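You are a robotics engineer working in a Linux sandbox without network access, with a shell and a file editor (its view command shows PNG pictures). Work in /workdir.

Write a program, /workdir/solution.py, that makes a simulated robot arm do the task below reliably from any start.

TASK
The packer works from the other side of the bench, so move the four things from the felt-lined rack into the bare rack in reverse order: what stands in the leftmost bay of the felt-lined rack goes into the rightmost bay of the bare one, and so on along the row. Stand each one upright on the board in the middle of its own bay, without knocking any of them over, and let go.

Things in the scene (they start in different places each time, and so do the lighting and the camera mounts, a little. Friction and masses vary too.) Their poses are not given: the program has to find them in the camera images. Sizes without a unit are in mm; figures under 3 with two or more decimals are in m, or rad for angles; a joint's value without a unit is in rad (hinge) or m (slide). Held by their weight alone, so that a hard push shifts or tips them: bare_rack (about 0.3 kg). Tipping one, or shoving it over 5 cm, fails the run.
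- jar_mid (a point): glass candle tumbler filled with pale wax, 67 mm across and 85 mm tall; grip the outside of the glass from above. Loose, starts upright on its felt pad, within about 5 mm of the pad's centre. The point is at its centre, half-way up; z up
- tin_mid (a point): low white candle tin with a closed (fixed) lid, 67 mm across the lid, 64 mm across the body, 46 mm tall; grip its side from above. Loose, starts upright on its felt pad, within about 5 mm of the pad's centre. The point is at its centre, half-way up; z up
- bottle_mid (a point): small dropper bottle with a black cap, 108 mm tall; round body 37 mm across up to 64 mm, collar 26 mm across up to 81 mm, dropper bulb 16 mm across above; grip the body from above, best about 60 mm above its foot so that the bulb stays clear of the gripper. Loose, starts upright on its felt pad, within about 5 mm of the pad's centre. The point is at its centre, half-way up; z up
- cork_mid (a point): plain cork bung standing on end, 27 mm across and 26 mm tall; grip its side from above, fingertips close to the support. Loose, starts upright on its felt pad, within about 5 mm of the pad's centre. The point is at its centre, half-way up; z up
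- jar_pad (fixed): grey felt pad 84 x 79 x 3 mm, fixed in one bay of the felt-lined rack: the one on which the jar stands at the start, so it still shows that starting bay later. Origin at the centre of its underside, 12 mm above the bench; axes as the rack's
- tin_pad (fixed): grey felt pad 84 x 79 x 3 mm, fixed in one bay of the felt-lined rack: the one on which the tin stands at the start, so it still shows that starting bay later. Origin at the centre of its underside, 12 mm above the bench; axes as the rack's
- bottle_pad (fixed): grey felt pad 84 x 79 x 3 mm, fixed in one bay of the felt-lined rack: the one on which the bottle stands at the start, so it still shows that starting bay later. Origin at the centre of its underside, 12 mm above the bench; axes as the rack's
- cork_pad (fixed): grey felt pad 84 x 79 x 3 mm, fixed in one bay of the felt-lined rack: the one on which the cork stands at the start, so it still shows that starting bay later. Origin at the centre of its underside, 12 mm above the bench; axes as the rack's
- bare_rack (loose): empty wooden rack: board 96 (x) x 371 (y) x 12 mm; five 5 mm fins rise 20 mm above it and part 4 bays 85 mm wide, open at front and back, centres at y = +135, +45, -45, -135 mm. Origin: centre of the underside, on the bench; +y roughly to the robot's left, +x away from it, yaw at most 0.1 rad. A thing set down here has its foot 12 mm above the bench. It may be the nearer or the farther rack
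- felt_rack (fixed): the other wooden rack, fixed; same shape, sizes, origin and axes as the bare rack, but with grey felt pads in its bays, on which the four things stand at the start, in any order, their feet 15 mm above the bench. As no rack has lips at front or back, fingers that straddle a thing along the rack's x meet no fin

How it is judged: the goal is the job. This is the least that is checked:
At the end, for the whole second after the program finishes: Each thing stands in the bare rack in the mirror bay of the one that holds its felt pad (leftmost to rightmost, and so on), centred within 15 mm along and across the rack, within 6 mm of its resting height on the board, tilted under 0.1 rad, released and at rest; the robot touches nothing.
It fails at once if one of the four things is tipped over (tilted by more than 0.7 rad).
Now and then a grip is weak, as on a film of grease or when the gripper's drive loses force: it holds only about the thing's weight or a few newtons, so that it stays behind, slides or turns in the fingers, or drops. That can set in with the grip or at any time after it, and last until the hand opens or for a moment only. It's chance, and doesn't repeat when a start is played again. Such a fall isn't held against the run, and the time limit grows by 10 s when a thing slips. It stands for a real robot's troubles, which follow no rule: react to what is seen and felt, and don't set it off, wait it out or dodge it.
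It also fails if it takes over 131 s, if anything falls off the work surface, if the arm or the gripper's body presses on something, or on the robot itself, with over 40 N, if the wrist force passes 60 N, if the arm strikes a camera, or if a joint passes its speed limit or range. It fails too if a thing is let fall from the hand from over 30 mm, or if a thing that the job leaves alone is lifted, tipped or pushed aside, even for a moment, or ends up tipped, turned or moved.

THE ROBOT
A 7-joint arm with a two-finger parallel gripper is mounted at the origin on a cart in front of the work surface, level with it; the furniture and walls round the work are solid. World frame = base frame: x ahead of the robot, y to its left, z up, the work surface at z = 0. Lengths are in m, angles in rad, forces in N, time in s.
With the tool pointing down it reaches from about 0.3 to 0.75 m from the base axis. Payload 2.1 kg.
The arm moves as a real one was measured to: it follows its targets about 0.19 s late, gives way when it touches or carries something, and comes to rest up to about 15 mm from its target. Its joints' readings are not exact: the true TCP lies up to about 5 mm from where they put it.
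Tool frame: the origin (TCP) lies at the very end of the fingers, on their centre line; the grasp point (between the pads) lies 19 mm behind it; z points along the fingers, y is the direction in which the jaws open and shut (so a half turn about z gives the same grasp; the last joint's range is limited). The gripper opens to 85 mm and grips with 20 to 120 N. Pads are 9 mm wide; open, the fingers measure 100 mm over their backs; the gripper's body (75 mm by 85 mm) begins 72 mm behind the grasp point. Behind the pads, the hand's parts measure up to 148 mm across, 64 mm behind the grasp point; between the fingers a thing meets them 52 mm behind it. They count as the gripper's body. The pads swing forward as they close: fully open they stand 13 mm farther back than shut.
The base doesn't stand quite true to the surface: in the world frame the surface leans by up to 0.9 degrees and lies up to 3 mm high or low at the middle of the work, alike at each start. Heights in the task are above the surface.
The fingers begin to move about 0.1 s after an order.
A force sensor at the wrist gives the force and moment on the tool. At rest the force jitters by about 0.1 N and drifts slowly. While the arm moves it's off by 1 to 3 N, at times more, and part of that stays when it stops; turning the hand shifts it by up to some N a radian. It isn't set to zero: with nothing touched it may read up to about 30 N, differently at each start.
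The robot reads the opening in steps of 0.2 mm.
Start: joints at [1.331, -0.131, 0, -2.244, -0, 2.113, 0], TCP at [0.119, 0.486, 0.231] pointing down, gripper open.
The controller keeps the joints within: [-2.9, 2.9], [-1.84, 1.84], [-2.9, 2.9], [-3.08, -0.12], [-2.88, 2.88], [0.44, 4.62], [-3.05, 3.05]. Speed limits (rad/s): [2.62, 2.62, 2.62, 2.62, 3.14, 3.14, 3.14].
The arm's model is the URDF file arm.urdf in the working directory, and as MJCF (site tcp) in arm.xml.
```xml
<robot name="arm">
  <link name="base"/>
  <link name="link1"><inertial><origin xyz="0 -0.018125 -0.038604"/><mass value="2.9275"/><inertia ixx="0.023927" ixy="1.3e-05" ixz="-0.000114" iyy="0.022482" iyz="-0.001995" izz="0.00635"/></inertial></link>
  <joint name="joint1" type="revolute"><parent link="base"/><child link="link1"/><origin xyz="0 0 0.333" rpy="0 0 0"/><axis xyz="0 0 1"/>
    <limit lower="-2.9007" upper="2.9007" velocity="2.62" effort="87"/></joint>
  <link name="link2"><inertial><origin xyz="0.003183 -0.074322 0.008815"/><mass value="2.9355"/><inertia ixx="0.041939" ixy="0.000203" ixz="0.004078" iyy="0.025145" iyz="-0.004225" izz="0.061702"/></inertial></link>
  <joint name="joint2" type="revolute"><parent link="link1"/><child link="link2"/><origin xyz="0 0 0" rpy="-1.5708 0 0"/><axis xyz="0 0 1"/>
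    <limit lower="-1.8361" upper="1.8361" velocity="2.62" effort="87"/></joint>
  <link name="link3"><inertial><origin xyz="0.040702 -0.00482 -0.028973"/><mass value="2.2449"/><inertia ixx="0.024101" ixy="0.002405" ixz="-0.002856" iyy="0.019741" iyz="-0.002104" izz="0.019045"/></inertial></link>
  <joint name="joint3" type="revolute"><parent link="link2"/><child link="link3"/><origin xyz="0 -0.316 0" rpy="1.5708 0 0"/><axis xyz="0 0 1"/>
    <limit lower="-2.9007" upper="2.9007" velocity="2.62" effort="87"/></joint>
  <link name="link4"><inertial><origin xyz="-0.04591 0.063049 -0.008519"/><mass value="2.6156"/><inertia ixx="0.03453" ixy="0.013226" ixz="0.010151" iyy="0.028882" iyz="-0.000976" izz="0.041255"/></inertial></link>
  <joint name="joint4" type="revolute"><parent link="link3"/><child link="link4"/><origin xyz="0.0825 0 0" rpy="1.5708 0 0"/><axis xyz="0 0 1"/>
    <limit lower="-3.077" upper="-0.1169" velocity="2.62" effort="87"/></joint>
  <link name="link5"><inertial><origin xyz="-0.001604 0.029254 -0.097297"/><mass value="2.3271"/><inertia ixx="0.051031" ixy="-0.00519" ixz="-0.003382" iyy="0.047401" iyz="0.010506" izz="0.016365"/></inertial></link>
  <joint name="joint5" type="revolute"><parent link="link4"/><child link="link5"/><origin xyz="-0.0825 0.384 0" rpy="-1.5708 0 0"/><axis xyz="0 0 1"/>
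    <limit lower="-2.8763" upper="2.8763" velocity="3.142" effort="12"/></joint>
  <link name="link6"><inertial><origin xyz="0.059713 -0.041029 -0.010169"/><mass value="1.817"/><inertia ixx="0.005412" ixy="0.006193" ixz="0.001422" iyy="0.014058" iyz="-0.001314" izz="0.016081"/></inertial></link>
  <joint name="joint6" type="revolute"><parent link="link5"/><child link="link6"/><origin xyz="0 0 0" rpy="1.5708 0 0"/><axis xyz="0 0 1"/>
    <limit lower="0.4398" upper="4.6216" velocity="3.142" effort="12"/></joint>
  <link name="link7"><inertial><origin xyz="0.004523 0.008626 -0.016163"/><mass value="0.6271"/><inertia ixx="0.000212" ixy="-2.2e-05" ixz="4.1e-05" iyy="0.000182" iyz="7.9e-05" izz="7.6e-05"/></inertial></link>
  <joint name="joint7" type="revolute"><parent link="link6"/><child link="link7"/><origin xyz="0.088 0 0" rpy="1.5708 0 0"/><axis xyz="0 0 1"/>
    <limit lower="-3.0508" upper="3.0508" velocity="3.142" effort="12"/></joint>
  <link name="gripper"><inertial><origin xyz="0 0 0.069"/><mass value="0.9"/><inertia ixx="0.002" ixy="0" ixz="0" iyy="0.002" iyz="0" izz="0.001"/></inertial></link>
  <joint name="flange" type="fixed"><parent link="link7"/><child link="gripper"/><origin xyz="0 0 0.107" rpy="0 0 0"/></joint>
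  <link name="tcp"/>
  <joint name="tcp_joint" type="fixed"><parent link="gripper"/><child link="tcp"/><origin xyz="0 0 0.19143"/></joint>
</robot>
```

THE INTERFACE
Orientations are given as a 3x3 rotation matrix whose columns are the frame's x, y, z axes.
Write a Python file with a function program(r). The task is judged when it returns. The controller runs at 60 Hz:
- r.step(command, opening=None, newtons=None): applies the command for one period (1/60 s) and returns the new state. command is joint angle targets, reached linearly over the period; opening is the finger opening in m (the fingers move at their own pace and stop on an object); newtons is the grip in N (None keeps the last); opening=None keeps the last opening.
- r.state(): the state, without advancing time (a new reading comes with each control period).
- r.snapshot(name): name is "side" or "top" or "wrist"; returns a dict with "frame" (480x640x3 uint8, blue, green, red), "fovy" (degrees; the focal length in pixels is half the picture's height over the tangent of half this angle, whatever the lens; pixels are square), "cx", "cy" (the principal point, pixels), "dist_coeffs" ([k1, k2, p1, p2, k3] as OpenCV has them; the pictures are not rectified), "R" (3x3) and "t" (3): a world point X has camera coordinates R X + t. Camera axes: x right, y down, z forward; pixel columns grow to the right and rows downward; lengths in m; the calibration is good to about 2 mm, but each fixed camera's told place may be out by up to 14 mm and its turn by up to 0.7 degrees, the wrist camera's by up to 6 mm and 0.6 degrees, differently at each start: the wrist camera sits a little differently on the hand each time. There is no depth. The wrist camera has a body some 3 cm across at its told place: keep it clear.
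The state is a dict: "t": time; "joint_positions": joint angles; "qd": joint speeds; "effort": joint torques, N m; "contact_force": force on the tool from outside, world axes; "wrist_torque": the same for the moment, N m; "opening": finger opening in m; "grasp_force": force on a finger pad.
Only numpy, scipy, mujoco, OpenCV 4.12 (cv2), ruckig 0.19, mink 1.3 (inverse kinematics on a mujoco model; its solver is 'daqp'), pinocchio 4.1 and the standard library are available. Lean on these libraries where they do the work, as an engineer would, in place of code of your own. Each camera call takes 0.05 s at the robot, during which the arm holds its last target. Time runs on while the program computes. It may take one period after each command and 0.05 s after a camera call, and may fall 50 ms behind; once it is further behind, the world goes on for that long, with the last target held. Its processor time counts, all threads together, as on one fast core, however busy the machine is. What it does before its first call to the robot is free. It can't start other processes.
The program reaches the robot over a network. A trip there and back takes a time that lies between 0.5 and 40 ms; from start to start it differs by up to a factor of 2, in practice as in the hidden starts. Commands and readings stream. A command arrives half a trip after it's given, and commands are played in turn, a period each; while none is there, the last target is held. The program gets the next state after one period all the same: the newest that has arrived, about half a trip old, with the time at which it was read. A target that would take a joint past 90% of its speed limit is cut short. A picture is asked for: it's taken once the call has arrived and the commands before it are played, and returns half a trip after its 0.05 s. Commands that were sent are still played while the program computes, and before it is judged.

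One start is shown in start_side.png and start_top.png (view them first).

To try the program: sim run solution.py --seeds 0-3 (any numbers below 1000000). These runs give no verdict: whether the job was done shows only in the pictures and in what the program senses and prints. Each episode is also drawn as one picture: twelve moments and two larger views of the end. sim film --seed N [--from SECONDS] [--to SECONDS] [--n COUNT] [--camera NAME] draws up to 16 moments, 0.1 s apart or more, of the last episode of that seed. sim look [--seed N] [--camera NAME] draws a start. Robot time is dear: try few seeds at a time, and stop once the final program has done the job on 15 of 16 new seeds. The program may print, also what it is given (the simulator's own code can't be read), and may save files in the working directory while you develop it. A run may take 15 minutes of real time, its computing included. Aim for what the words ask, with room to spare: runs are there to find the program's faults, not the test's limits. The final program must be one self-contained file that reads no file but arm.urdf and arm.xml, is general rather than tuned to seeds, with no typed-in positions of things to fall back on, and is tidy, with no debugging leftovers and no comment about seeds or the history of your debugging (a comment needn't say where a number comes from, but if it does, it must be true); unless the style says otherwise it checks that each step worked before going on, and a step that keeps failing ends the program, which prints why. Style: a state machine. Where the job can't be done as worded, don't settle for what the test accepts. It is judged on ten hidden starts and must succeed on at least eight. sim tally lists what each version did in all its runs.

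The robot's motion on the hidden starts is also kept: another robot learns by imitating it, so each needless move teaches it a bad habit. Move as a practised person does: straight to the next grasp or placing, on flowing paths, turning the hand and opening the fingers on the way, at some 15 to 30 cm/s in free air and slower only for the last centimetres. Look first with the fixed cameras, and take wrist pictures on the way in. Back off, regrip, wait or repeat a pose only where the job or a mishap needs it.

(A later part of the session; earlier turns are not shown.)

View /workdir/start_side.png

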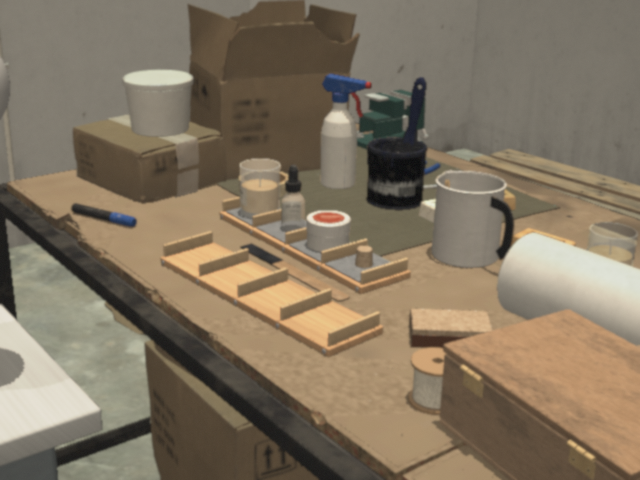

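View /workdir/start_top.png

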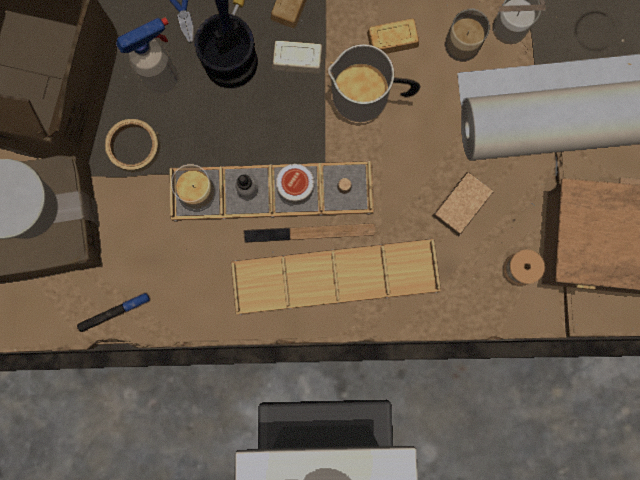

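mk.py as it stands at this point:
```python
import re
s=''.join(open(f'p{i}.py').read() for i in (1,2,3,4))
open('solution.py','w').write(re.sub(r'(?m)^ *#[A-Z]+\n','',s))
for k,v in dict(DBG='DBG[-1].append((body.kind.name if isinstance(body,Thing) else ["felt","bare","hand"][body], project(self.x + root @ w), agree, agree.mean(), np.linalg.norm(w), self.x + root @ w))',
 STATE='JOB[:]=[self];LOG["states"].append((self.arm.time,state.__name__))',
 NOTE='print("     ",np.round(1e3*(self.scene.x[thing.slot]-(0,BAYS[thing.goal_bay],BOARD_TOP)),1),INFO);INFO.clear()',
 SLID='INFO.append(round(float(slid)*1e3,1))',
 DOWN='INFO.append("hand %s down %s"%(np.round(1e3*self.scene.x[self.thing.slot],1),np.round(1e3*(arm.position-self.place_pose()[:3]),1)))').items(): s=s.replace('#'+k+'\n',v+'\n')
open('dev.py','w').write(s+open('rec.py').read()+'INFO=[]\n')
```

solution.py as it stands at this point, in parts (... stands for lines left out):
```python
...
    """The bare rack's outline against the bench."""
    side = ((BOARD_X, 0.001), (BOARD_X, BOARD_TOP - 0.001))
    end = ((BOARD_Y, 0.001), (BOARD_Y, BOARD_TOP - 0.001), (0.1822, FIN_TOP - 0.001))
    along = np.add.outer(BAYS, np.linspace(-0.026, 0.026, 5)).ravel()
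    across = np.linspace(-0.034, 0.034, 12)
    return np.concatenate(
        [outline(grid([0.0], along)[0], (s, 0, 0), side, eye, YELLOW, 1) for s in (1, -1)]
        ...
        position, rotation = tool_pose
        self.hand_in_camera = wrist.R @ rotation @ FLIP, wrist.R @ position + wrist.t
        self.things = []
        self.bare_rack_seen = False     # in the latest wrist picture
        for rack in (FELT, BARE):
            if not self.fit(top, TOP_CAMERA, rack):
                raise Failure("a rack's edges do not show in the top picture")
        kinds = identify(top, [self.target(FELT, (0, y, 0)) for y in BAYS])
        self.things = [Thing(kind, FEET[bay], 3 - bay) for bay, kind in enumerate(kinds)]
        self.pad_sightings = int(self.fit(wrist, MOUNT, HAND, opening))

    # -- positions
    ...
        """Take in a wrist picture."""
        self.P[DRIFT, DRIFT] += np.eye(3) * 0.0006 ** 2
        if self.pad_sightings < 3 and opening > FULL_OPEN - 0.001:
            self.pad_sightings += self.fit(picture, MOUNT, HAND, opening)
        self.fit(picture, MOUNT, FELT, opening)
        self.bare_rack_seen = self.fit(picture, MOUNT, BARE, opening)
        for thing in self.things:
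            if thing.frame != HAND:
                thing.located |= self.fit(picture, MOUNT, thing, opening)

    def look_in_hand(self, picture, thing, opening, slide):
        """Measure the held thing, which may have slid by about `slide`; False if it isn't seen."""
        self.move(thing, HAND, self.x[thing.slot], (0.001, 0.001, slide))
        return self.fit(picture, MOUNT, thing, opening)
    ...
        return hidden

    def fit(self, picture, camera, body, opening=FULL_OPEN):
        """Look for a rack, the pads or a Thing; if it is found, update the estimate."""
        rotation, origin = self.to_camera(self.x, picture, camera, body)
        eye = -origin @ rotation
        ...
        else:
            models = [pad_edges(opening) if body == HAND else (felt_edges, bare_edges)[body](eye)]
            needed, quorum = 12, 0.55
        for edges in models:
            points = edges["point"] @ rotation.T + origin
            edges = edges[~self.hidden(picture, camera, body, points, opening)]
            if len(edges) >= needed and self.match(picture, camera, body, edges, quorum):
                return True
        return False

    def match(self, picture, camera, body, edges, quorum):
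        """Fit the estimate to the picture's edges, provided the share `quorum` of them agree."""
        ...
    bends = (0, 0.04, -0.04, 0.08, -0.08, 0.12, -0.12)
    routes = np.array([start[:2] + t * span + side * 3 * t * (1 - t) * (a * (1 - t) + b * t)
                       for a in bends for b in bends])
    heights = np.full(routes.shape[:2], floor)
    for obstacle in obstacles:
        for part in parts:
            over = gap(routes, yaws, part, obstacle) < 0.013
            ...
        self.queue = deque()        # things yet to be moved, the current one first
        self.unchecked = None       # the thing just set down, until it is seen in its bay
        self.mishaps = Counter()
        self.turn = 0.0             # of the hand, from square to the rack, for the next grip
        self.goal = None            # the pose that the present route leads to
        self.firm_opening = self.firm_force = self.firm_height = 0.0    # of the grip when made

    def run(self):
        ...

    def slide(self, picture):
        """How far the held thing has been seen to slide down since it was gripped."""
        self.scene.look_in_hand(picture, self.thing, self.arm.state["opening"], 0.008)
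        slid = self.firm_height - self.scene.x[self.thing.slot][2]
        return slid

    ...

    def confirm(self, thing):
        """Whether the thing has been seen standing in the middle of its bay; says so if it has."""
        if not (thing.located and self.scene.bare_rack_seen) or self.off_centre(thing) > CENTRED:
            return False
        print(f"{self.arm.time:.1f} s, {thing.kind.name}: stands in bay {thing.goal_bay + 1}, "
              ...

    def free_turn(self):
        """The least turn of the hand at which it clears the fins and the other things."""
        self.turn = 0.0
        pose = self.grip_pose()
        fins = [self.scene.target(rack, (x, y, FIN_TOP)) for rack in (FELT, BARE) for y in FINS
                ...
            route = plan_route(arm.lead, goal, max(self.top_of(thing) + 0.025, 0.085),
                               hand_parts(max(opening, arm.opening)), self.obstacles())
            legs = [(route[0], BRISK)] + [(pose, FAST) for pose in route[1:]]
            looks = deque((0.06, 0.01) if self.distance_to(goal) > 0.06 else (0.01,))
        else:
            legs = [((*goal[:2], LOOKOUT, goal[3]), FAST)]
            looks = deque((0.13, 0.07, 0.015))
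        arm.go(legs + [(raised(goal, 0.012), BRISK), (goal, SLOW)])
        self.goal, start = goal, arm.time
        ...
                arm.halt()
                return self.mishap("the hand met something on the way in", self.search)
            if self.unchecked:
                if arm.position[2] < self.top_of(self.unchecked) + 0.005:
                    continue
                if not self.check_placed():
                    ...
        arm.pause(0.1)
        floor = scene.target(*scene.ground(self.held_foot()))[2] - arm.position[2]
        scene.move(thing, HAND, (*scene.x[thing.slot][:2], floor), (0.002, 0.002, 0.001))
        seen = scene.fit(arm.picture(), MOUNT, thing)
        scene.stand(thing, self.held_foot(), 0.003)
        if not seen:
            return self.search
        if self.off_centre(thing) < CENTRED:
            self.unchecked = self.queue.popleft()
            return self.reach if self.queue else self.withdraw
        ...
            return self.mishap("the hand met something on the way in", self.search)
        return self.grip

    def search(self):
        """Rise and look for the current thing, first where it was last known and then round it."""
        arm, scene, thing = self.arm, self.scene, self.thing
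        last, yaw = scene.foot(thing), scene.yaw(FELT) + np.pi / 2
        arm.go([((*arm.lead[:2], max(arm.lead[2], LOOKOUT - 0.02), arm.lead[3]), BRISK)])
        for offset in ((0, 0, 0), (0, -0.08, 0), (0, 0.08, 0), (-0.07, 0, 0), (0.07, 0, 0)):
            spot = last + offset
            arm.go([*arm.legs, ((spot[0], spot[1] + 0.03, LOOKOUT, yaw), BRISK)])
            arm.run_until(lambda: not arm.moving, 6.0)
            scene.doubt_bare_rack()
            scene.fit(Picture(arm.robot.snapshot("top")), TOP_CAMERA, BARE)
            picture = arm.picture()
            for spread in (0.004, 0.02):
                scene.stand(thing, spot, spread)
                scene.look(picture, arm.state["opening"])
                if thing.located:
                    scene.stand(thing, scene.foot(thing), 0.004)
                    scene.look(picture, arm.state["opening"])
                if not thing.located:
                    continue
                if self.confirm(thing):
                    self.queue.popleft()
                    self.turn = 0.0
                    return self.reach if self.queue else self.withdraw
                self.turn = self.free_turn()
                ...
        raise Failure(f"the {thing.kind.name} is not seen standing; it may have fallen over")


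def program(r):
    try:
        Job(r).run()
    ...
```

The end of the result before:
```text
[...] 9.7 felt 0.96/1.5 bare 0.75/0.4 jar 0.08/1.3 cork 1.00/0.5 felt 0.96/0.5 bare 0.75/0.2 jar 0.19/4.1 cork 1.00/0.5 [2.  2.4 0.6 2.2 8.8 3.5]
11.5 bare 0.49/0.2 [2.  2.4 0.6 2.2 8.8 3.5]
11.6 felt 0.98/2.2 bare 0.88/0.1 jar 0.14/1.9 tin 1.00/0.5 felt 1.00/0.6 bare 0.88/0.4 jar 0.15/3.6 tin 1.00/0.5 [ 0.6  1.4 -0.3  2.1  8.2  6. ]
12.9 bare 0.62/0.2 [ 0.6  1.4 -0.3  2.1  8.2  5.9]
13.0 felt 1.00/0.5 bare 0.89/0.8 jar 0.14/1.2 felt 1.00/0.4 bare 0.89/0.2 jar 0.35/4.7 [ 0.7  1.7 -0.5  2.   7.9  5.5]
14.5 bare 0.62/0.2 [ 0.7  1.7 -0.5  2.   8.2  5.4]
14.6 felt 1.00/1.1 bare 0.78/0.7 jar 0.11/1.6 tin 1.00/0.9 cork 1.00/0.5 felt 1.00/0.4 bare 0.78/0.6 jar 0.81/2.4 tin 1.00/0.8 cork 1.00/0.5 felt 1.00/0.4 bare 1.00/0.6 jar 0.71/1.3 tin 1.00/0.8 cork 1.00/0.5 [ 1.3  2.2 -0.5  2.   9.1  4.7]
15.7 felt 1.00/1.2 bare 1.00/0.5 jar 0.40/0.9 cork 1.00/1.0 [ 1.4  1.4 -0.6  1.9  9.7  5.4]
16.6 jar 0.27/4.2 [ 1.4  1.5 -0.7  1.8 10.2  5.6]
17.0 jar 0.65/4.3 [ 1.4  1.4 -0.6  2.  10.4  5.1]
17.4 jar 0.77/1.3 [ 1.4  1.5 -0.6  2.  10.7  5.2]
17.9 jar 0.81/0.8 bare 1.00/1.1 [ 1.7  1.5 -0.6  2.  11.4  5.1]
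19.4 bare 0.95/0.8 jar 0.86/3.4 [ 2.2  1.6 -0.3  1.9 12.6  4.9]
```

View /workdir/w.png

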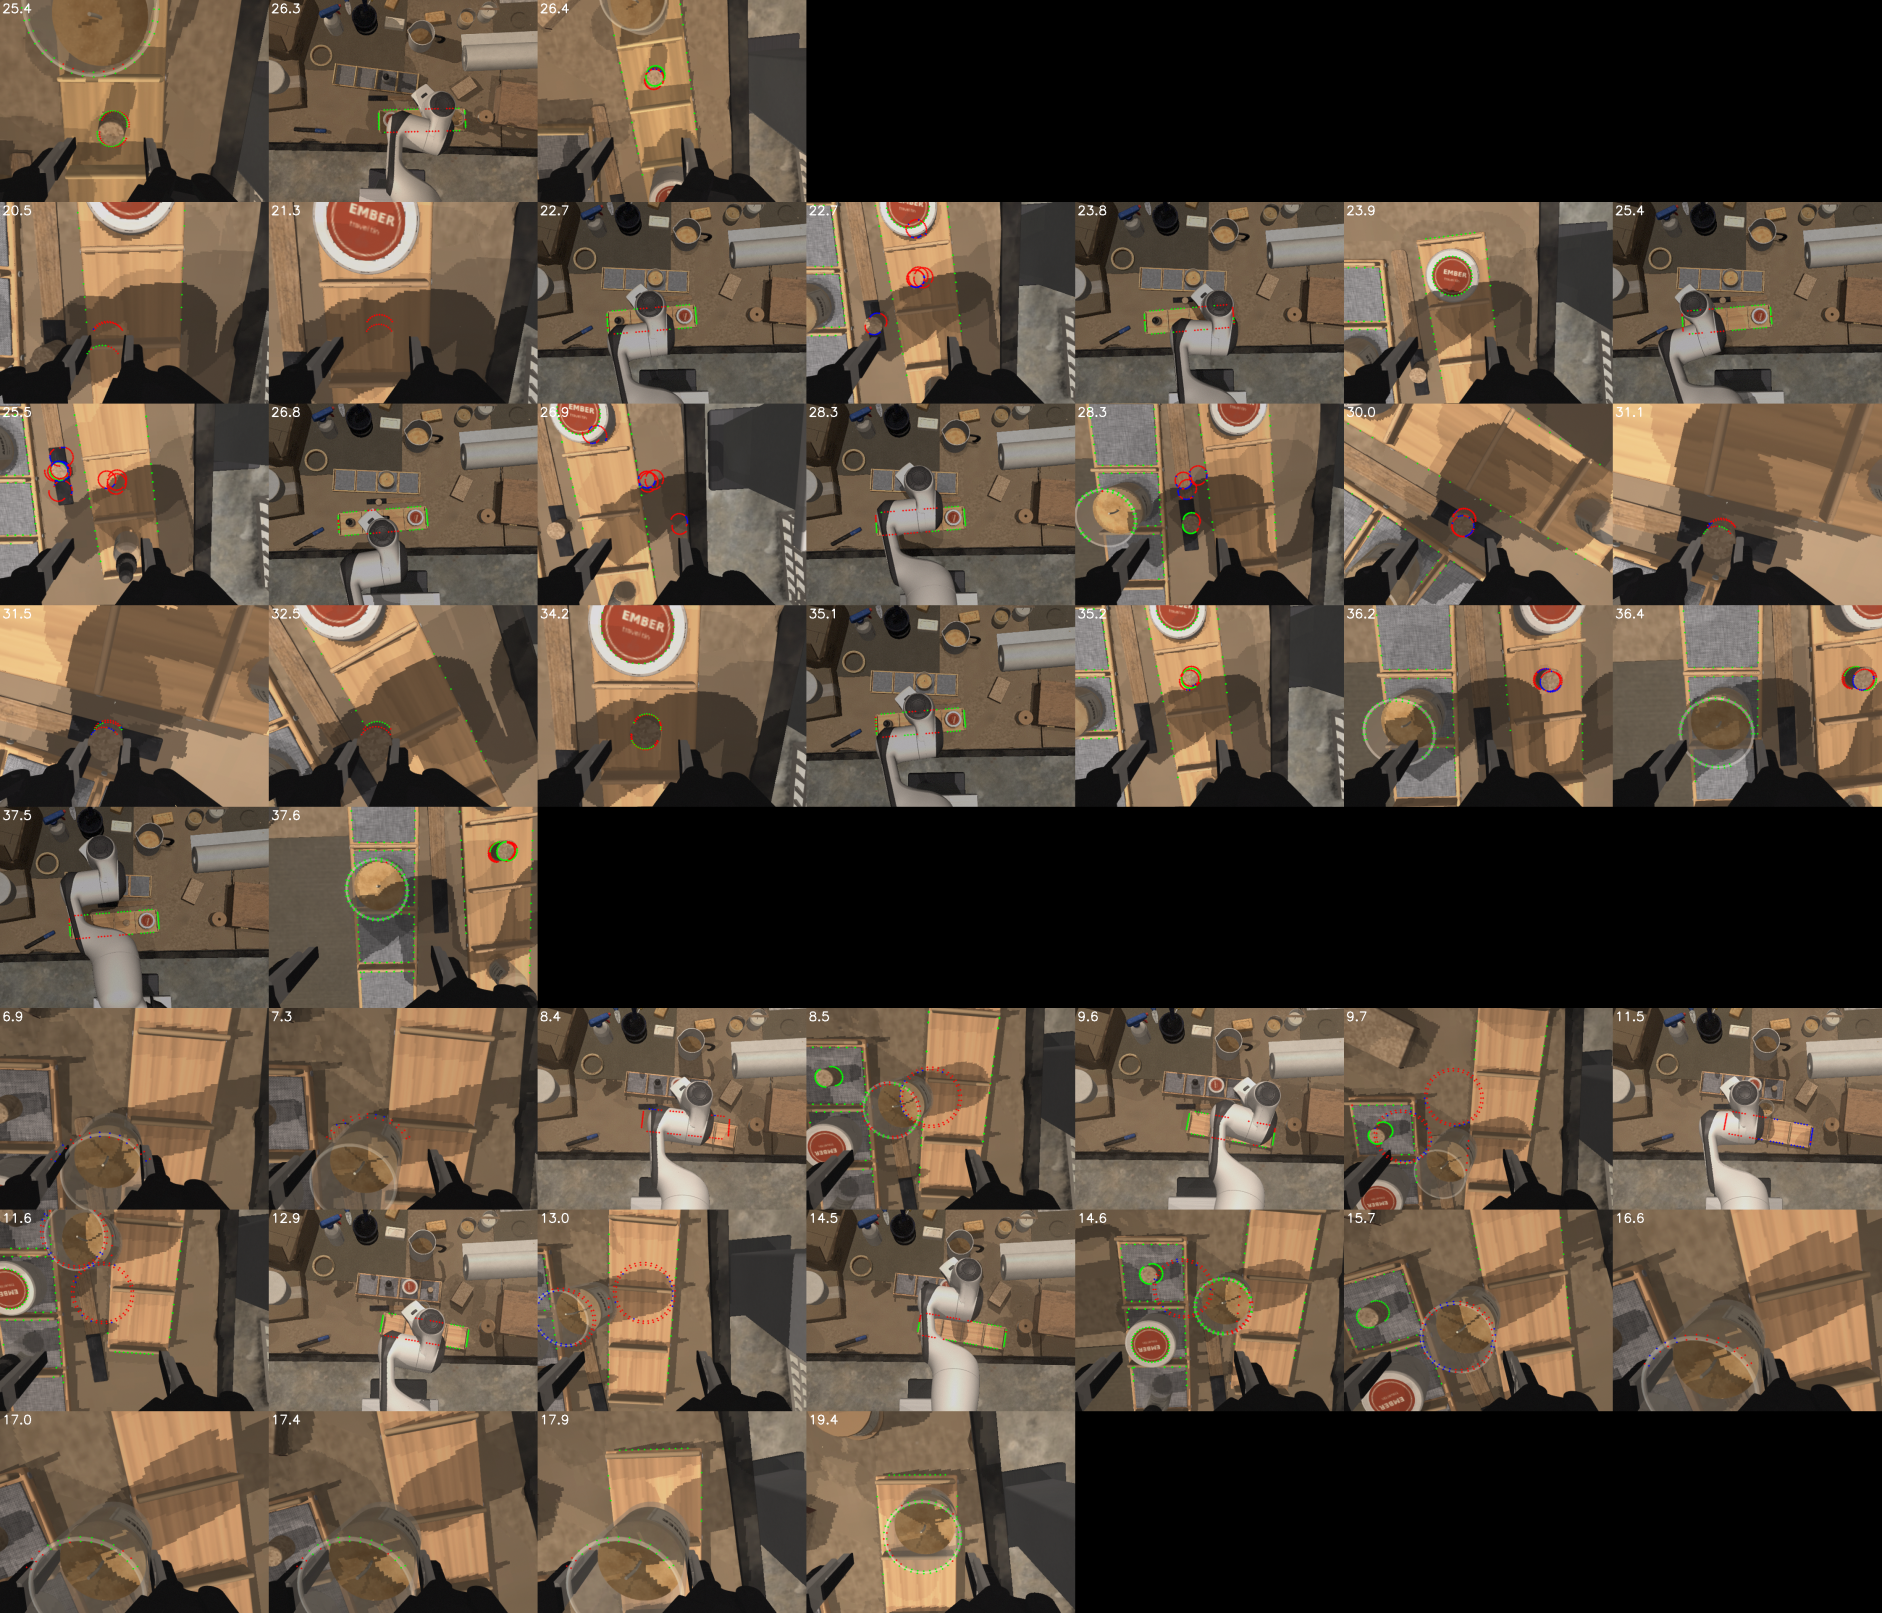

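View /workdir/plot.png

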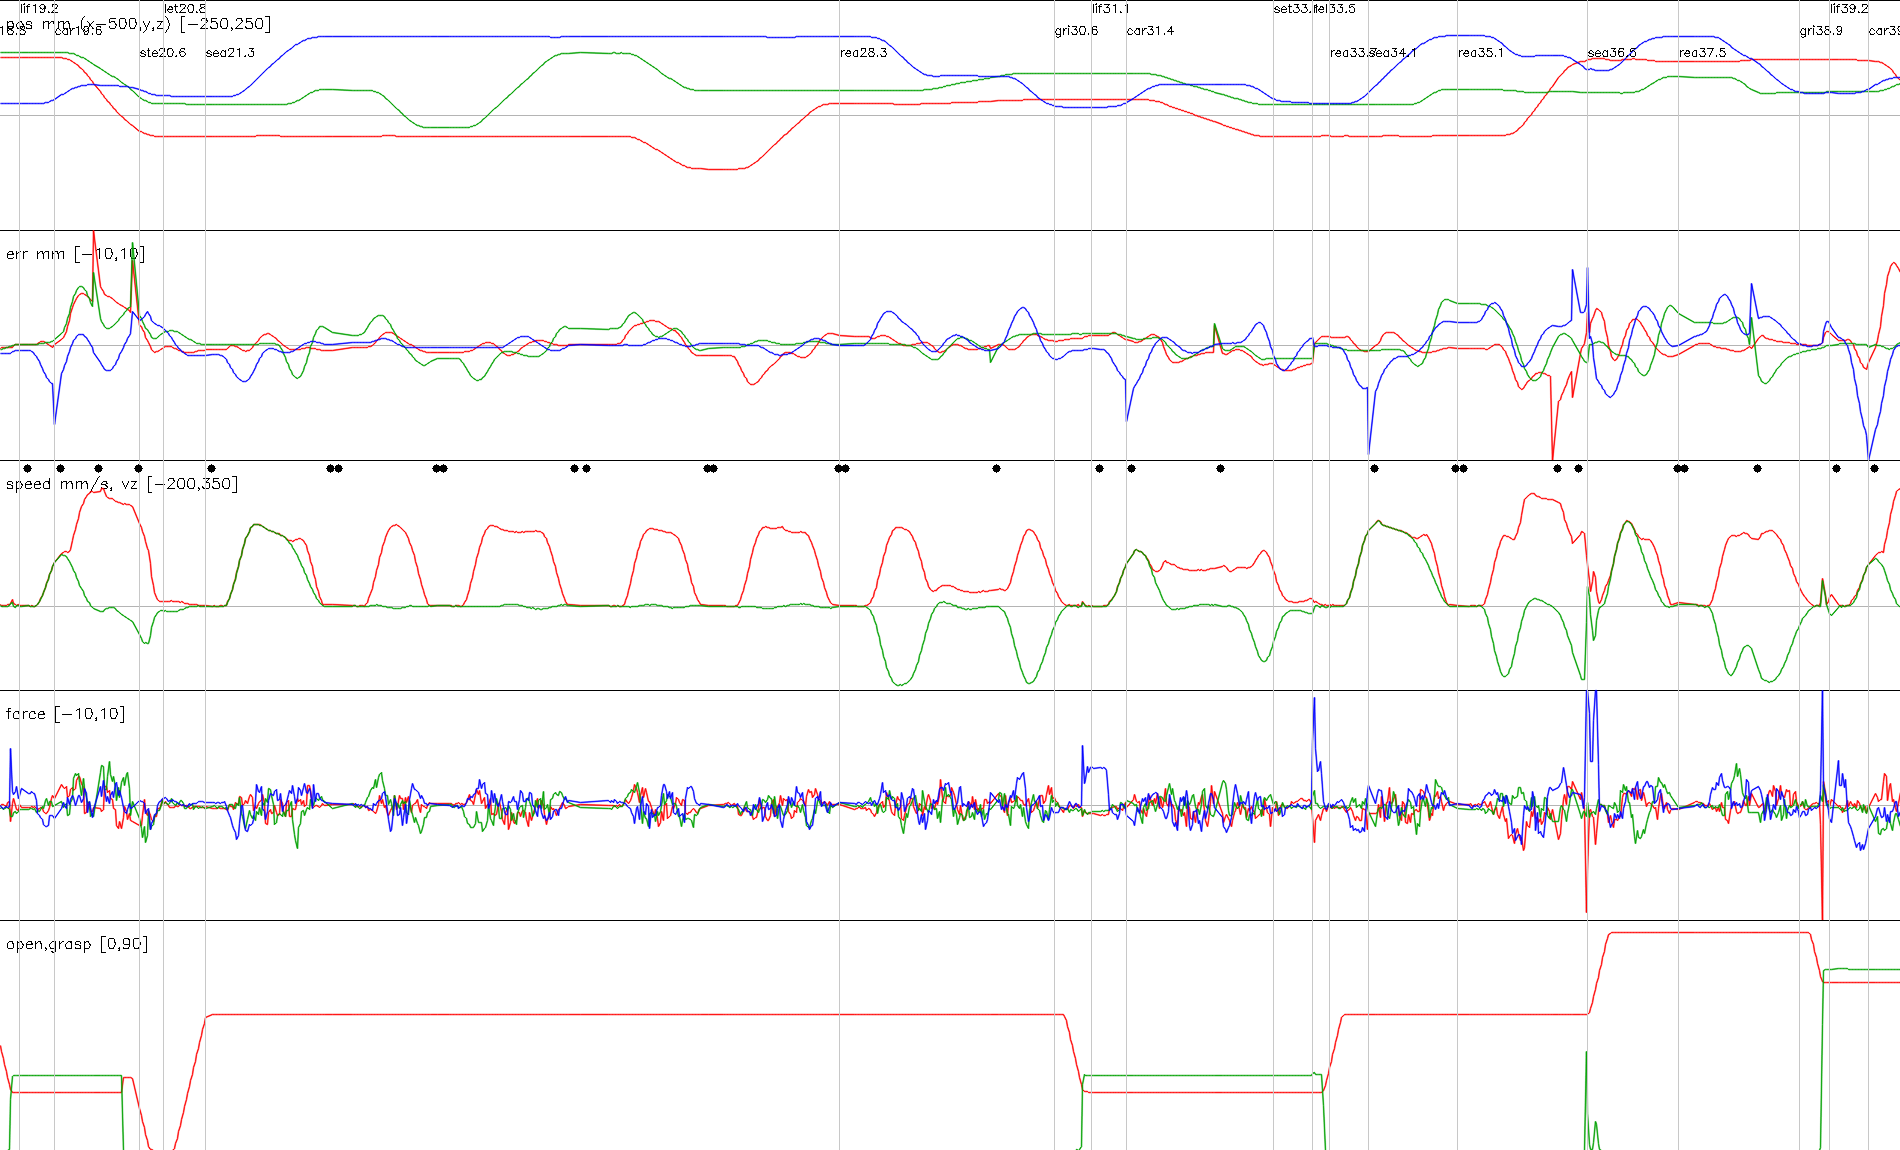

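```bash
cd /workdir; python - <<'E'
def sub(f,*pairs):
    s=open(f).read()
    for a,b in pairs:
        assert a in s,a
        s=s.replace(a,b)
    open(f,'w').write(s)
sub('p1.py',("np.linspace(-0.026, 0.026, 5)","np.linspace(-0.028, 0.028, 7)"),("across = np.linspace(-0.034, 0.034, 12)","across = np.linspace(-0.034, 0.034, 16)"))
sub('p2.py',
('''        """Look for a rack, the pads or a Thing; if it is found, update the estimate."""''','''        """Look for a rack, the pads or a Thing, and update the estimate if it is found.

        Returns whether it is found, or None if too little of it would be in view.
        """'''),
('''        for edges in models:
            points''','''        found = None
        for edges in models:
            points'''),
('''            if len(edges) >= needed and self.match(picture, camera, body, edges, quorum):
                return True
        return False
''','''            if len(edges) >= needed:
                found = self.match(picture, camera, body, edges, quorum)
            if found:
                break
        return found
'''),
("self.bare_rack_seen = self.fit(picture, MOUNT, BARE, opening)","self.bare_rack_lost = self.fit(picture, MOUNT, BARE, opening) is False"),
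("self.bare_rack_seen = False     # in the latest wrist picture","self.bare_rack_lost = False     # the latest wrist picture contradicts its pose"),
("int(self.fit(wrist, MOUNT, HAND, opening))","1 if self.fit(wrist, MOUNT, HAND, opening) else 0"),
("self.pad_sightings += self.fit(picture, MOUNT, HAND, opening)","self.pad_sightings += bool(self.fit(picture, MOUNT, HAND, opening))"),
("thing.located |= self.fit(picture, MOUNT, thing, opening)","thing.located |= bool(self.fit(picture, MOUNT, thing, opening))"),
("may have slid by about `slide`; False if it isn't seen.","may have slid by about `slide`; true if it is seen."))
sub('p3.py',("    heights = np.full(routes.shape[:2], floor)\n","    heights = np.tile(np.linspace(max(start[2], floor), floor, len(t)), (len(routes), 1))\n"))
sub('p4.py',
("not (thing.located and self.scene.bare_rack_seen) or","not thing.located or self.scene.bare_rack_lost or"),
('''self.distance_to(goal) > 0.06 else (0.01,))
''','''self.distance_to(goal) > 0.06 else (0.01,))
            if not self.unchecked:
                arm.opening = opening
'''),
("if arm.position[2] < self.top_of(self.unchecked) + 0.005:","if arm.position[2] < max(self.top_of(self.unchecked) + 0.005, 0.055):"),
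('''        self.scene.look_in_hand(picture, self.thing, self.arm.state["opening"], 0.008)
''','''        if self.scene.look_in_hand(picture, self.thing, self.arm.state["opening"], 0.008):
            self.last_held = self.held_foot()
'''),
("        self.turn = 0.0\n        if self.firm_force","        self.turn, self.last_held = 0.0, self.held_foot()\n        if self.firm_force"),
("        self.firm_opening = self.firm_force =","        self.last_held = None       # where the thing was last known to be in the hand\n        self.firm_opening = self.firm_force ="),
('''        seen = scene.fit(arm.picture(), MOUNT, thing)
        scene.stand(thing, self.held_foot(), 0.003)
        if not seen:
            return self.search
''','''        if not scene.fit(arm.picture(), MOUNT, thing):
            scene.stand(thing, (self.last_held + self.held_foot()) / 2, 0.003)
            return self.search
        scene.stand(thing, self.held_foot(), 0.003)
'''))
s=open('p4.py').read();a=s.index("    def search(self)");b=s.index("def program")
open('p4.py','w').write(s[:a]+'''    def search(self):
        """Rise and look for the current thing, first where it was last known and then round it."""
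        arm, scene, thing = self.arm, self.scene, self.thing
        last, yaw = scene.foot(thing), scene.yaw(FELT) + np.pi / 2
        arm.go([((*arm.lead[:2], max(arm.lead[2], LOOKOUT - 0.02), arm.lead[3]), BRISK)])
        for offset in ((0, 0, 0), (0.07, 0, 0), (0, 0.08, 0), (-0.07, 0, 0), (0, -0.08, 0)):
            spot = last + offset
            arm.go([*arm.legs, ((spot[0], spot[1] + 0.03, LOOKOUT, yaw), BRISK)])
            arm.run_until(lambda: not arm.moving, 6.0)
            top = Picture(arm.robot.snapshot("top"))
            if scene.find(thing, spot, top, arm.picture(), arm.state["opening"]):
                break
        else:
            raise Failure(f"the {thing.kind.name} is not seen standing; it may have fallen over")
        if self.confirm(thing):
            self.queue.popleft()
            self.turn = 0.0
            return self.reach if self.queue else self.withdraw
        self.turn = self.free_turn()
        return self.reach


'''+s[b:])
sub('p2.py',("    def look_in_hand(",'''    def find(self, thing, spot, top, wrist, opening):
        """Find the loose rack anew, and a lost thing if it stands within some 8 cm of `spot`."""
        self.doubt_bare_rack()
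        self.fit(top, TOP_CAMERA, BARE)
        self.stand(thing, spot, 0.004)
        self.look(wrist, opening)
        if thing.located:
            return True
        self.stand(thing, spot, 0.02)
        if not self.fit(wrist, MOUNT, thing, opening):
            return False
        self.stand(thing, self.foot(thing), 0.004)
        self.fit(wrist, MOUNT, thing, opening)
        thing.located = True
        return True

    def look_in_hand('''))
E
python mk.py; OPENBLAS_NUM_THREADS=1 python rp.py o1.txt o2.txt | sed 's/ [tjcb]\[[^]]*\]//g' | cut -c1-160
sed 's/^INJ={}/INJ={0:(.8,.22),2:(.5,.22)}/' dev.py > inj2.py; sim run inj2.py --seeds 7; awk 'length>100{print FILENAME": "FNR}' solution.py; python -m pyflakes solution.py 2>&1 | head -3; cat solution.py | sed -n '/the job$/,$p'
```

```text
bf546bb lag [1.2] bench [ 2.  13.2  6.7] w rms 1.02 touch [-0.3 -8.8 -0.   0.3] ['bottle@11.8:0.31', 'bottle@14.0:0.22']
9d3849d lag [3.7] bench [ 1.5 15.8  0.7] w rms 1.14 touch [-0.4  0.6 -2.   1.4] []
9319008 lag [0.6] bench [ 1.7 13.8  4.2] w rms 0.99 touch [0.5 0.1 0.8 0.3] []
9507c22 lag [0.5] bench [ 1.7 12.7  5. ] w rms 0.94 touch [-0.5  1.   0.   0.9] ['jar@3.1:0.57']
ea3ffa1 lag [0.4] bench [ 1.8 14.9  4.7] w rms 1.07 touch [-1.  -0.1  0.7 -0.3] []
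7b3ae4 lag [1.] bench [ 2. 14.  4.] w rms 1.05 touch [ 0.4  2.  -0.9  0.7] []
bf8f7f lag [0.6] bench [ 1.8 14.4  5.9] w rms 0.88 touch [-0.9  1.3  0.3 -0.1] []
2ecd529 lag [3.8] bench [ 1.7 10.2  5. ] w rms 1.00 touch [-0.3 -0.1 -0.3 -0.2] []
c3d1961 lag [0.6] bench [ 1.5 14.9  3.3] w rms 0.81 touch [-0.3  1.2 -0.   0.7] []
c5392cd lag [10.3] bench [0.8 6.5 2.7] w rms 1.12 touch [-0.8 -0.4 -2.3 -1. ] ['jar@13.9:0.61']
afcaf24 lag [1.7] bench [ 2.1 15.   5.7] w rms 0.89 touch [ 0.3  2.5  1.  -0.4] []
c2b3c09 lag [1.1] bench [ 2.6 15.2  4.4] w rms 0.92 touch [-0.   0.4  3.1 -0.4] ['H-cork-0', 'cork@11.5:0.38', 'H-cork-0', 'cork@11.8:0.38']
seed 7: ran (30.3 s, 1.4 s of it while the program computed)
  peaks (forces smoothed over 0.04 s; joint_speed as a share of its limit): {'wrist_N': 9.69, 'joint_speed': 0.4}
  printed:
    felt rack, left to right: tin, cork, jar, bottle
    INJECT 5.2417
    5.7 s, tin: it slipped out of the fingers
    12.5 s, tin: stands in bay 4, 2 mm from its middle
          [0.8 2.2 0.3] [-0.5, -0.7, -1.0, 1.4, 2.3, 'hand [  1.3  -0.7 -12.6] down [-0.6  0.5 -2.1]']
    17.7 s, bottle: stands in bay 1, 2 mm from its middle
          [ 1.2 -1.3 -0.3] [-0.1, -0.0, 0.2, 0.1, 'hand [  0.8   0.6 -43.4] down [-0.4 -0.7  1. ]']
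    INJECT 20.25
    20.7 s, cork: it slipped out of the fingers
    stopped: the cork is not seen standing; it may have fallen over
    LOG f12a0ee
seed 7 drawn, picture: /workdir/pics/film_40_7.png
1 run
# ---------------------------------------------------------------- the job

ORDER = (0, 3, 1, 2)        # of the felt bays: each starts near where the last one ends
ATTEMPTS = 6                # mishaps allowed with any one thing
CENTRED = 0.009             # a thing farther than this from its bay's middle is set down anew
LOOKOUT = 0.17              # height of the TCP for a wide wrist view


class Job:
    """The state machine. Each state is a method that returns the next state, None at the end.

    survey -> reach -> grip -> lift -> carry -> set_down -> release -> reach ... -> withdraw
    After a mishap: steady -> let_go -> regrip or search, which lead back into the cycle.
    """

    def __init__(self, robot):
        self.arm = Arm(robot)
        self.scene = None
        self.queue = deque()        # things yet to be moved, the current one first
        self.unchecked = None       # the thing just set down, until it is seen in its bay
        self.mishaps = Counter()
        self.turn = 0.0             # of the hand, from square to the rack, for the next grip
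        self.goal = None            # the pose that the present route leads to
        self.last_held = None       # where the thing was last known to be in the hand
        self.firm_opening = self.firm_force = self.firm_height = 0.0    # of the grip when made

    def run(self):
        state = self.survey
        while state:
            state = state()

    # -- helpers

    @property
    def thing(self):
        return self.queue[0]

    def mishap(self, what, remedy):
        name = self.thing.kind.name
        print(f"{self.arm.time:.1f} s, {name}: {what}")
        self.mishaps[name] += 1
        if self.mishaps[name] > ATTEMPTS:
            raise Failure(f"the {name} keeps going wrong; last: {what}")
        return remedy

    def look(self):
        self.scene.look(self.arm.picture(), self.arm.state["opening"])

    def top_of(self, thing):
        return self.scene.foot(thing)[2] + thing.kind.height

    def obstacles(self, but=None):
        return [(*self.scene.foot(t)[:2], t.kind.radius, self.top_of(t))
                for t in self.scene.things if t.frame != HAND and t is not but]

    def wide_opening(self):
        return min(FULL_OPEN, 2 * self.thing.kind.radius + 0.026)

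    def distance_to(self, pose):
        return np.linalg.norm(self.arm.position[:2] - pose[:2])

    def grip_pose(self):
        """Round the current thing, with the fingertips above the racks' boards."""
        x, y, z = self.scene.x[self.thing.slot]
        z = max(z + self.thing.kind.grip_height, FELT_TOP)
        return np.array([*self.scene.target(self.thing.frame, (x, y, z)),
                         self.scene.yaw(self.thing.frame) + np.pi / 2 + self.turn])

    def place_pose(self):
        yaw = self.scene.yaw(BARE) + np.pi / 2
        bay = self.scene.target(BARE, (0, BAYS[self.thing.goal_bay], BOARD_TOP))
        return np.array([*bay - rot_z(yaw) @ self.scene.x[self.thing.slot], yaw])

    def held_foot(self):
        return self.arm.position + self.arm.rotation @ FLIP @ self.scene.x[self.thing.slot]

    def aim(self, goal):
        """Correct the route for a newly measured goal."""
        self.arm.shift(goal - self.goal)
        self.goal = goal

    def grip_is_weak(self):
        return self.arm.state["grasp_force"] < 0.7 * self.firm_force

    def slide(self, picture):
        """How far the held thing has been seen to slide down since it was gripped."""
        if self.scene.look_in_hand(picture, self.thing, self.arm.state["opening"], 0.008):
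            self.last_held = self.held_foot()
        slid = self.firm_height - self.scene.x[self.thing.slot][2]
        return slid

    def off_centre(self, thing):
        """How far a standing thing is from the middle of its bay in the bare rack."""
        x, y, _ = self.scene.in_rack(BARE, self.scene.foot(thing))
        return np.hypot(x, y - BAYS[thing.goal_bay])

    def confirm(self, thing):
        """Whether the thing has been seen standing in the middle of its bay; says so if it has."""
        if not thing.located or self.scene.bare_rack_lost or self.off_centre(thing) > CENTRED:
            return False
        print(f"{self.arm.time:.1f} s, {thing.kind.name}: stands in bay {thing.goal_bay + 1}, "
              f"{1000 * self.off_centre(thing):.0f} mm from its middle")
        return True

    def check_placed(self):
        """Look at the thing just set down; if it isn't in its bay, it becomes the current one."""
        placed, self.unchecked = self.unchecked, None
        self.look()
        if self.confirm(placed):
            return True
        self.queue.appendleft(placed)
        return False

    def open_round_thing(self):
        arm = self.arm
        arm.opening = self.wide_opening()
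        clear = 2 * self.thing.kind.radius + 0.005
        if not arm.run_until(lambda: arm.state["opening"] > clear, 3.0):
            raise Failure("the gripper does not open")

    def free_turn(self):
        """The least turn of the hand at which it clears the fins and the other things."""
        self.turn = 0.0
        pose = self.grip_pose()
        fins = [self.scene.target(rack, (x, y, FIN_TOP)) for rack in (FELT, BARE) for y in FINS
                for x in np.linspace(-BOARD_X, BOARD_X, 13)]
        obstacles = self.obstacles(but=self.thing) + [(x, y, 0.003, z) for x, y, z in fins]
        turns = np.array([0, 0.3, -0.3, 0.6, -0.6, -0.9, -1.2, -1.57, -1.9, -2.2])
        room = np.min([np.full(len(turns), 0.005)]
                      + [gap(pose[:2], pose[3] + turns, part, obstacle)
                         for part in hand_parts(self.wide_opening()) for obstacle in obstacles
                         if obstacle[3] + 0.004 > pose[2] + part[3]], axis=0)
        if room.max() < -0.002:
            raise Failure(f"there is no room for the fingers round the {self.thing.kind.name}")
        return turns[room.argmax()]

    # -- the cycle

    def survey(self):
        """Find the racks, and what stands in which bay."""
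        arm = self.arm
        for tries_left in (2, 1, 0):
            top, wrist = (Picture(arm.robot.snapshot(name)) for name in ("top", "wrist"))
            try:
                self.scene = Scene(top, wrist, (arm.position, arm.rotation), arm.state["opening"])
                break
            except Failure:
                if not tries_left:
                    raise
        print("felt rack, left to right:", ", ".join(t.kind.name for t in self.scene.things))
        self.queue.extend(self.scene.things[bay] for bay in ORDER)
        return self.reach

    def reach(self):
        """Go over and down round the current thing, correcting by wrist pictures on the way."""
        arm, thing = self.arm, self.thing
        goal, opening = self.grip_pose(), self.wide_opening()
        if any(t.located for t in self.scene.things):
            route = plan_route(arm.lead, goal, max(self.top_of(thing) + 0.025, 0.085),
                               hand_parts(max(opening, arm.opening)), self.obstacles())
            legs = [(route[0], BRISK)] + [(pose, FAST) for pose in route[1:]]
            looks = deque((0.06, 0.01) if self.distance_to(goal) > 0.06 else (0.01,))
            if not self.unchecked:
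                arm.opening = opening
        else:
            legs = [((*goal[:2], LOOKOUT, goal[3]), FAST)]
            looks = deque((0.13, 0.07, 0.015))
        arm.go(legs + [(raised(goal, 0.012), BRISK), (goal, SLOW)])
        self.goal, start = goal, arm.time
        while arm.legs or (arm.moving and np.linalg.norm(arm.position - self.goal[:3]) > 0.003):
            arm.step()
            if arm.time > start + 0.3 and arm.bumped():
                arm.halt()
                return self.mishap("the hand met something on the way in", self.search)
            if self.unchecked:
                if arm.position[2] < max(self.top_of(self.unchecked) + 0.005, 0.055):
                    continue
                if not self.check_placed():
                    return self.mishap("not seen in the middle of its bay", self.search)
                arm.opening = opening
            elif looks and self.distance_to(self.goal) < looks[0]:
                looks.popleft()
                self.look()
                if not looks and not thing.located:
                    arm.brake()
                    return self.mishap("not seen where it was expected", self.search)
                if not looks:
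                    arm.opening = opening
            else:
                continue
            self.aim(self.grip_pose())
        return self.grip

    def grip(self):
        """Close the fingers, and check that they stop firmly at the thing's width."""
        arm, thing = self.arm, self.thing
        arm.opening, arm.newtons = 0.0, thing.kind.newtons
        start, openings = arm.time, deque(maxlen=5)
        while arm.time < start + 0.25 or (np.ptp(openings) > 0.0003 and arm.time < start + 2):
            arm.step()
            openings.append(arm.state["opening"])
        self.firm_opening, self.firm_force = arm.state["opening"], arm.state["grasp_force"]
        if not -0.009 < self.firm_opening - 2 * thing.kind.radius < 0.003:
            self.open_round_thing()
            return self.mishap("the fingers did not close on it", self.search)
        x, _, z = FLIP @ arm.rotation.T @ (self.scene.foot(thing) - arm.position)
        self.scene.move(thing, HAND, (x, 0, z), (0.001, 0.001, 0.001))
        self.turn, self.last_held = 0.0, self.held_foot()
        if self.firm_force < 0.6 * thing.kind.newtons:
            return self.mishap("the grip is weak", self.let_go)
        return self.lift

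    def lift(self):
        """Start the route to the bay, and see that the thing rises with the hand."""
        arm, scene, thing = self.arm, self.scene, self.thing
        start, goal = arm.lead, self.place_pose()
        foot_z = scene.x[thing.slot][2]
        parts = hand_parts(2 * thing.kind.radius) + [(0, 0, thing.kind.radius, foot_z)]
        fin_top = max(scene.target(rack, (0, 0, FIN_TOP))[2] for rack in (FELT, BARE))
        floor = max(fin_top + 0.016 - foot_z, start[2] + 0.015)
        route = plan_route(start, goal, floor, parts, self.obstacles())
        arm.go([(route[0], LIFT)] + [(pose, FAST) for pose in route[1:]]
               + [(raised(goal, 0.009), BRISK), (raised(goal, -0.009), CREEP)])
        self.goal = goal
        scene.look_in_hand(arm.picture(), thing, arm.state["opening"], 0.0015)
        self.firm_height = scene.x[thing.slot][2]
        arm.run_until(lambda: arm.position[2] > start[2] + 0.007 or self.grip_is_weak(), 1.5)
        if self.grip_is_weak():
            return self.mishap("the grip went weak", self.steady)
        if self.slide(arm.picture()) > 0.004:
            return self.mishap("it stays behind", self.steady)
        return self.carry

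    def carry(self):
        """Follow the route to just above the bay, watching and feeling the thing in the hand."""
        arm, thing = self.arm, self.thing
        next_look, aimed = arm.time + 0.4, False
        while arm.legs and not (aimed and arm.position[2] < self.goal[2] + 0.009):
            arm.step()
            if arm.state["opening"] < self.firm_opening - 0.003:
                return self.mishap("it slipped out of the fingers", self.steady)
            if arm.bumped():
                return self.mishap("a bump while carrying it", self.steady)
            if self.grip_is_weak():
                arm.newtons = 1.5 * thing.kind.newtons
            distance = self.distance_to(self.goal)
            if not aimed and (distance < 0.04 or (distance > 0.09 and arm.time > next_look)):
                picture = arm.picture()
                next_look, aimed = arm.time + 0.4, distance < 0.04
                if self.slide(picture) > 0.010:
                    return self.mishap("it is sliding in the fingers", self.steady)
                if aimed:
                    self.scene.look(picture, arm.state["opening"])
                self.aim(self.place_pose())
        return self.set_down

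    def set_down(self):
        """Creep down until the board is felt."""
        arm = self.arm
        arm.run_until(lambda: arm.touched_down() or not arm.moving, 3.0)
        felt = arm.touched_down()
        arm.halt()
        if not felt:
            return self.mishap("no touch on the board was felt", self.let_go)
        return self.release

    def release(self):
        foot = self.held_foot()
        self.open_round_thing()
        self.scene.stand(self.thing, foot, 0.003)
        self.unchecked = self.queue.popleft()
        return self.reach if self.queue else self.withdraw

    def withdraw(self):
        """Rise clear of the last thing and check it."""
        arm = self.arm
        if self.unchecked:
            arm.go([((*arm.lead[:2], self.top_of(self.unchecked) + 0.05, arm.lead[3]), BRISK)])
            arm.run_until(lambda: not arm.moving, 3.0)
            if not self.check_placed():
                return self.mishap("not seen in the middle of its bay", self.search)
        print("done: each thing was seen standing in its mirror bay")
        return None

    # -- recovery

    def steady(self):
        """Stop and see where the thing is: carry on if it hangs in the hand away from any bay."""
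        arm, scene, thing = self.arm, self.scene, self.thing
        if arm.bumped():
            arm.halt()
        else:
            arm.brake()
        arm.pause(0.25)
        if abs(scene.in_rack(BARE, arm.position)[0]) < 2 * BOARD_X:
            scene.doubt_bare_rack()
        if arm.state["opening"] < 0.008:
            return self.let_go
        seen = scene.look_in_hand(arm.picture(), thing, arm.state["opening"], 0.012)
        if not seen and arm.state["opening"] < self.firm_opening - 0.003:
            return self.let_go
        rack, spot = scene.ground(self.held_foot())
        hanging = self.held_foot()[2] - scene.target(rack, spot)[2]
        in_a_bay = spot[2] > 0 and abs(spot[0]) < BOARD_X - thing.kind.radius / 2 \
            and np.abs(spot[1] - BAYS).min() < 0.041 - thing.kind.radius
        if hanging > 0.006 and not in_a_bay:
            self.firm_opening, self.firm_force = arm.state["opening"], arm.state["grasp_force"]
            return self.lift
        if hanging > 0.002:
            arm.go([(raised(arm.lead, min(0.0, 0.008 - hanging)), SLOW),
                    (raised(arm.lead, -hanging - 0.003), CREEP)])
            arm.run_until(lambda: arm.touched_down() or not arm.moving, 4.0)
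            arm.halt()
        return self.let_go

    def let_go(self):
        """Open the hand; take the thing again at once if it stands between the fingers."""
        arm, scene, thing = self.arm, self.scene, self.thing
        self.open_round_thing()
        arm.pause(0.1)
        floor = scene.target(*scene.ground(self.held_foot()))[2] - arm.position[2]
        scene.move(thing, HAND, (*scene.x[thing.slot][:2], floor), (0.002, 0.002, 0.001))
        if not scene.fit(arm.picture(), MOUNT, thing):
            scene.stand(thing, (self.last_held + self.held_foot()) / 2, 0.003)
            return self.search
        scene.stand(thing, self.held_foot(), 0.003)
        if self.off_centre(thing) < CENTRED:
            self.unchecked = self.queue.popleft()
            return self.reach if self.queue else self.withdraw
        self.turn = arm.lead[3] - self.grip_pose()[3]
        return self.regrip

    def regrip(self):
        arm, goal = self.arm, self.grip_pose()
        arm.go([(goal, SLOW)])
        if np.linalg.norm(arm.position - goal[:3]) > 0.002:
            arm.run_until(lambda: not arm.moving or arm.bumped(), 3.0)
        if arm.bumped():
            arm.halt()
            return self.mishap("the hand met something on the way in", self.search)
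        return self.grip

    def search(self):
        """Rise and look for the current thing, first where it was last known and then round it."""
        arm, scene, thing = self.arm, self.scene, self.thing
        last, yaw = scene.foot(thing), scene.yaw(FELT) + np.pi / 2
        arm.go([((*arm.lead[:2], max(arm.lead[2], LOOKOUT - 0.02), arm.lead[3]), BRISK)])
        for offset in ((0, 0, 0), (0.07, 0, 0), (0, 0.08, 0), (-0.07, 0, 0), (0, -0.08, 0)):
            spot = last + offset
            arm.go([*arm.legs, ((spot[0], spot[1] + 0.03, LOOKOUT, yaw), BRISK)])
            arm.run_until(lambda: not arm.moving, 6.0)
            top = Picture(arm.robot.snapshot("top"))
            if scene.find(thing, spot, top, arm.picture(), arm.state["opening"]):
                break
        else:
            raise Failure(f"the {thing.kind.name} is not seen standing; it may have fallen over")
        if self.confirm(thing):
            self.queue.popleft()
            self.turn = 0.0
            return self.reach if self.queue else self.withdraw
        self.turn = self.free_turn()
        return self.reach


def program(r):
    try:
        Job(r).run()
    except Failure as failure:
        print("stopped:", failure)
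```

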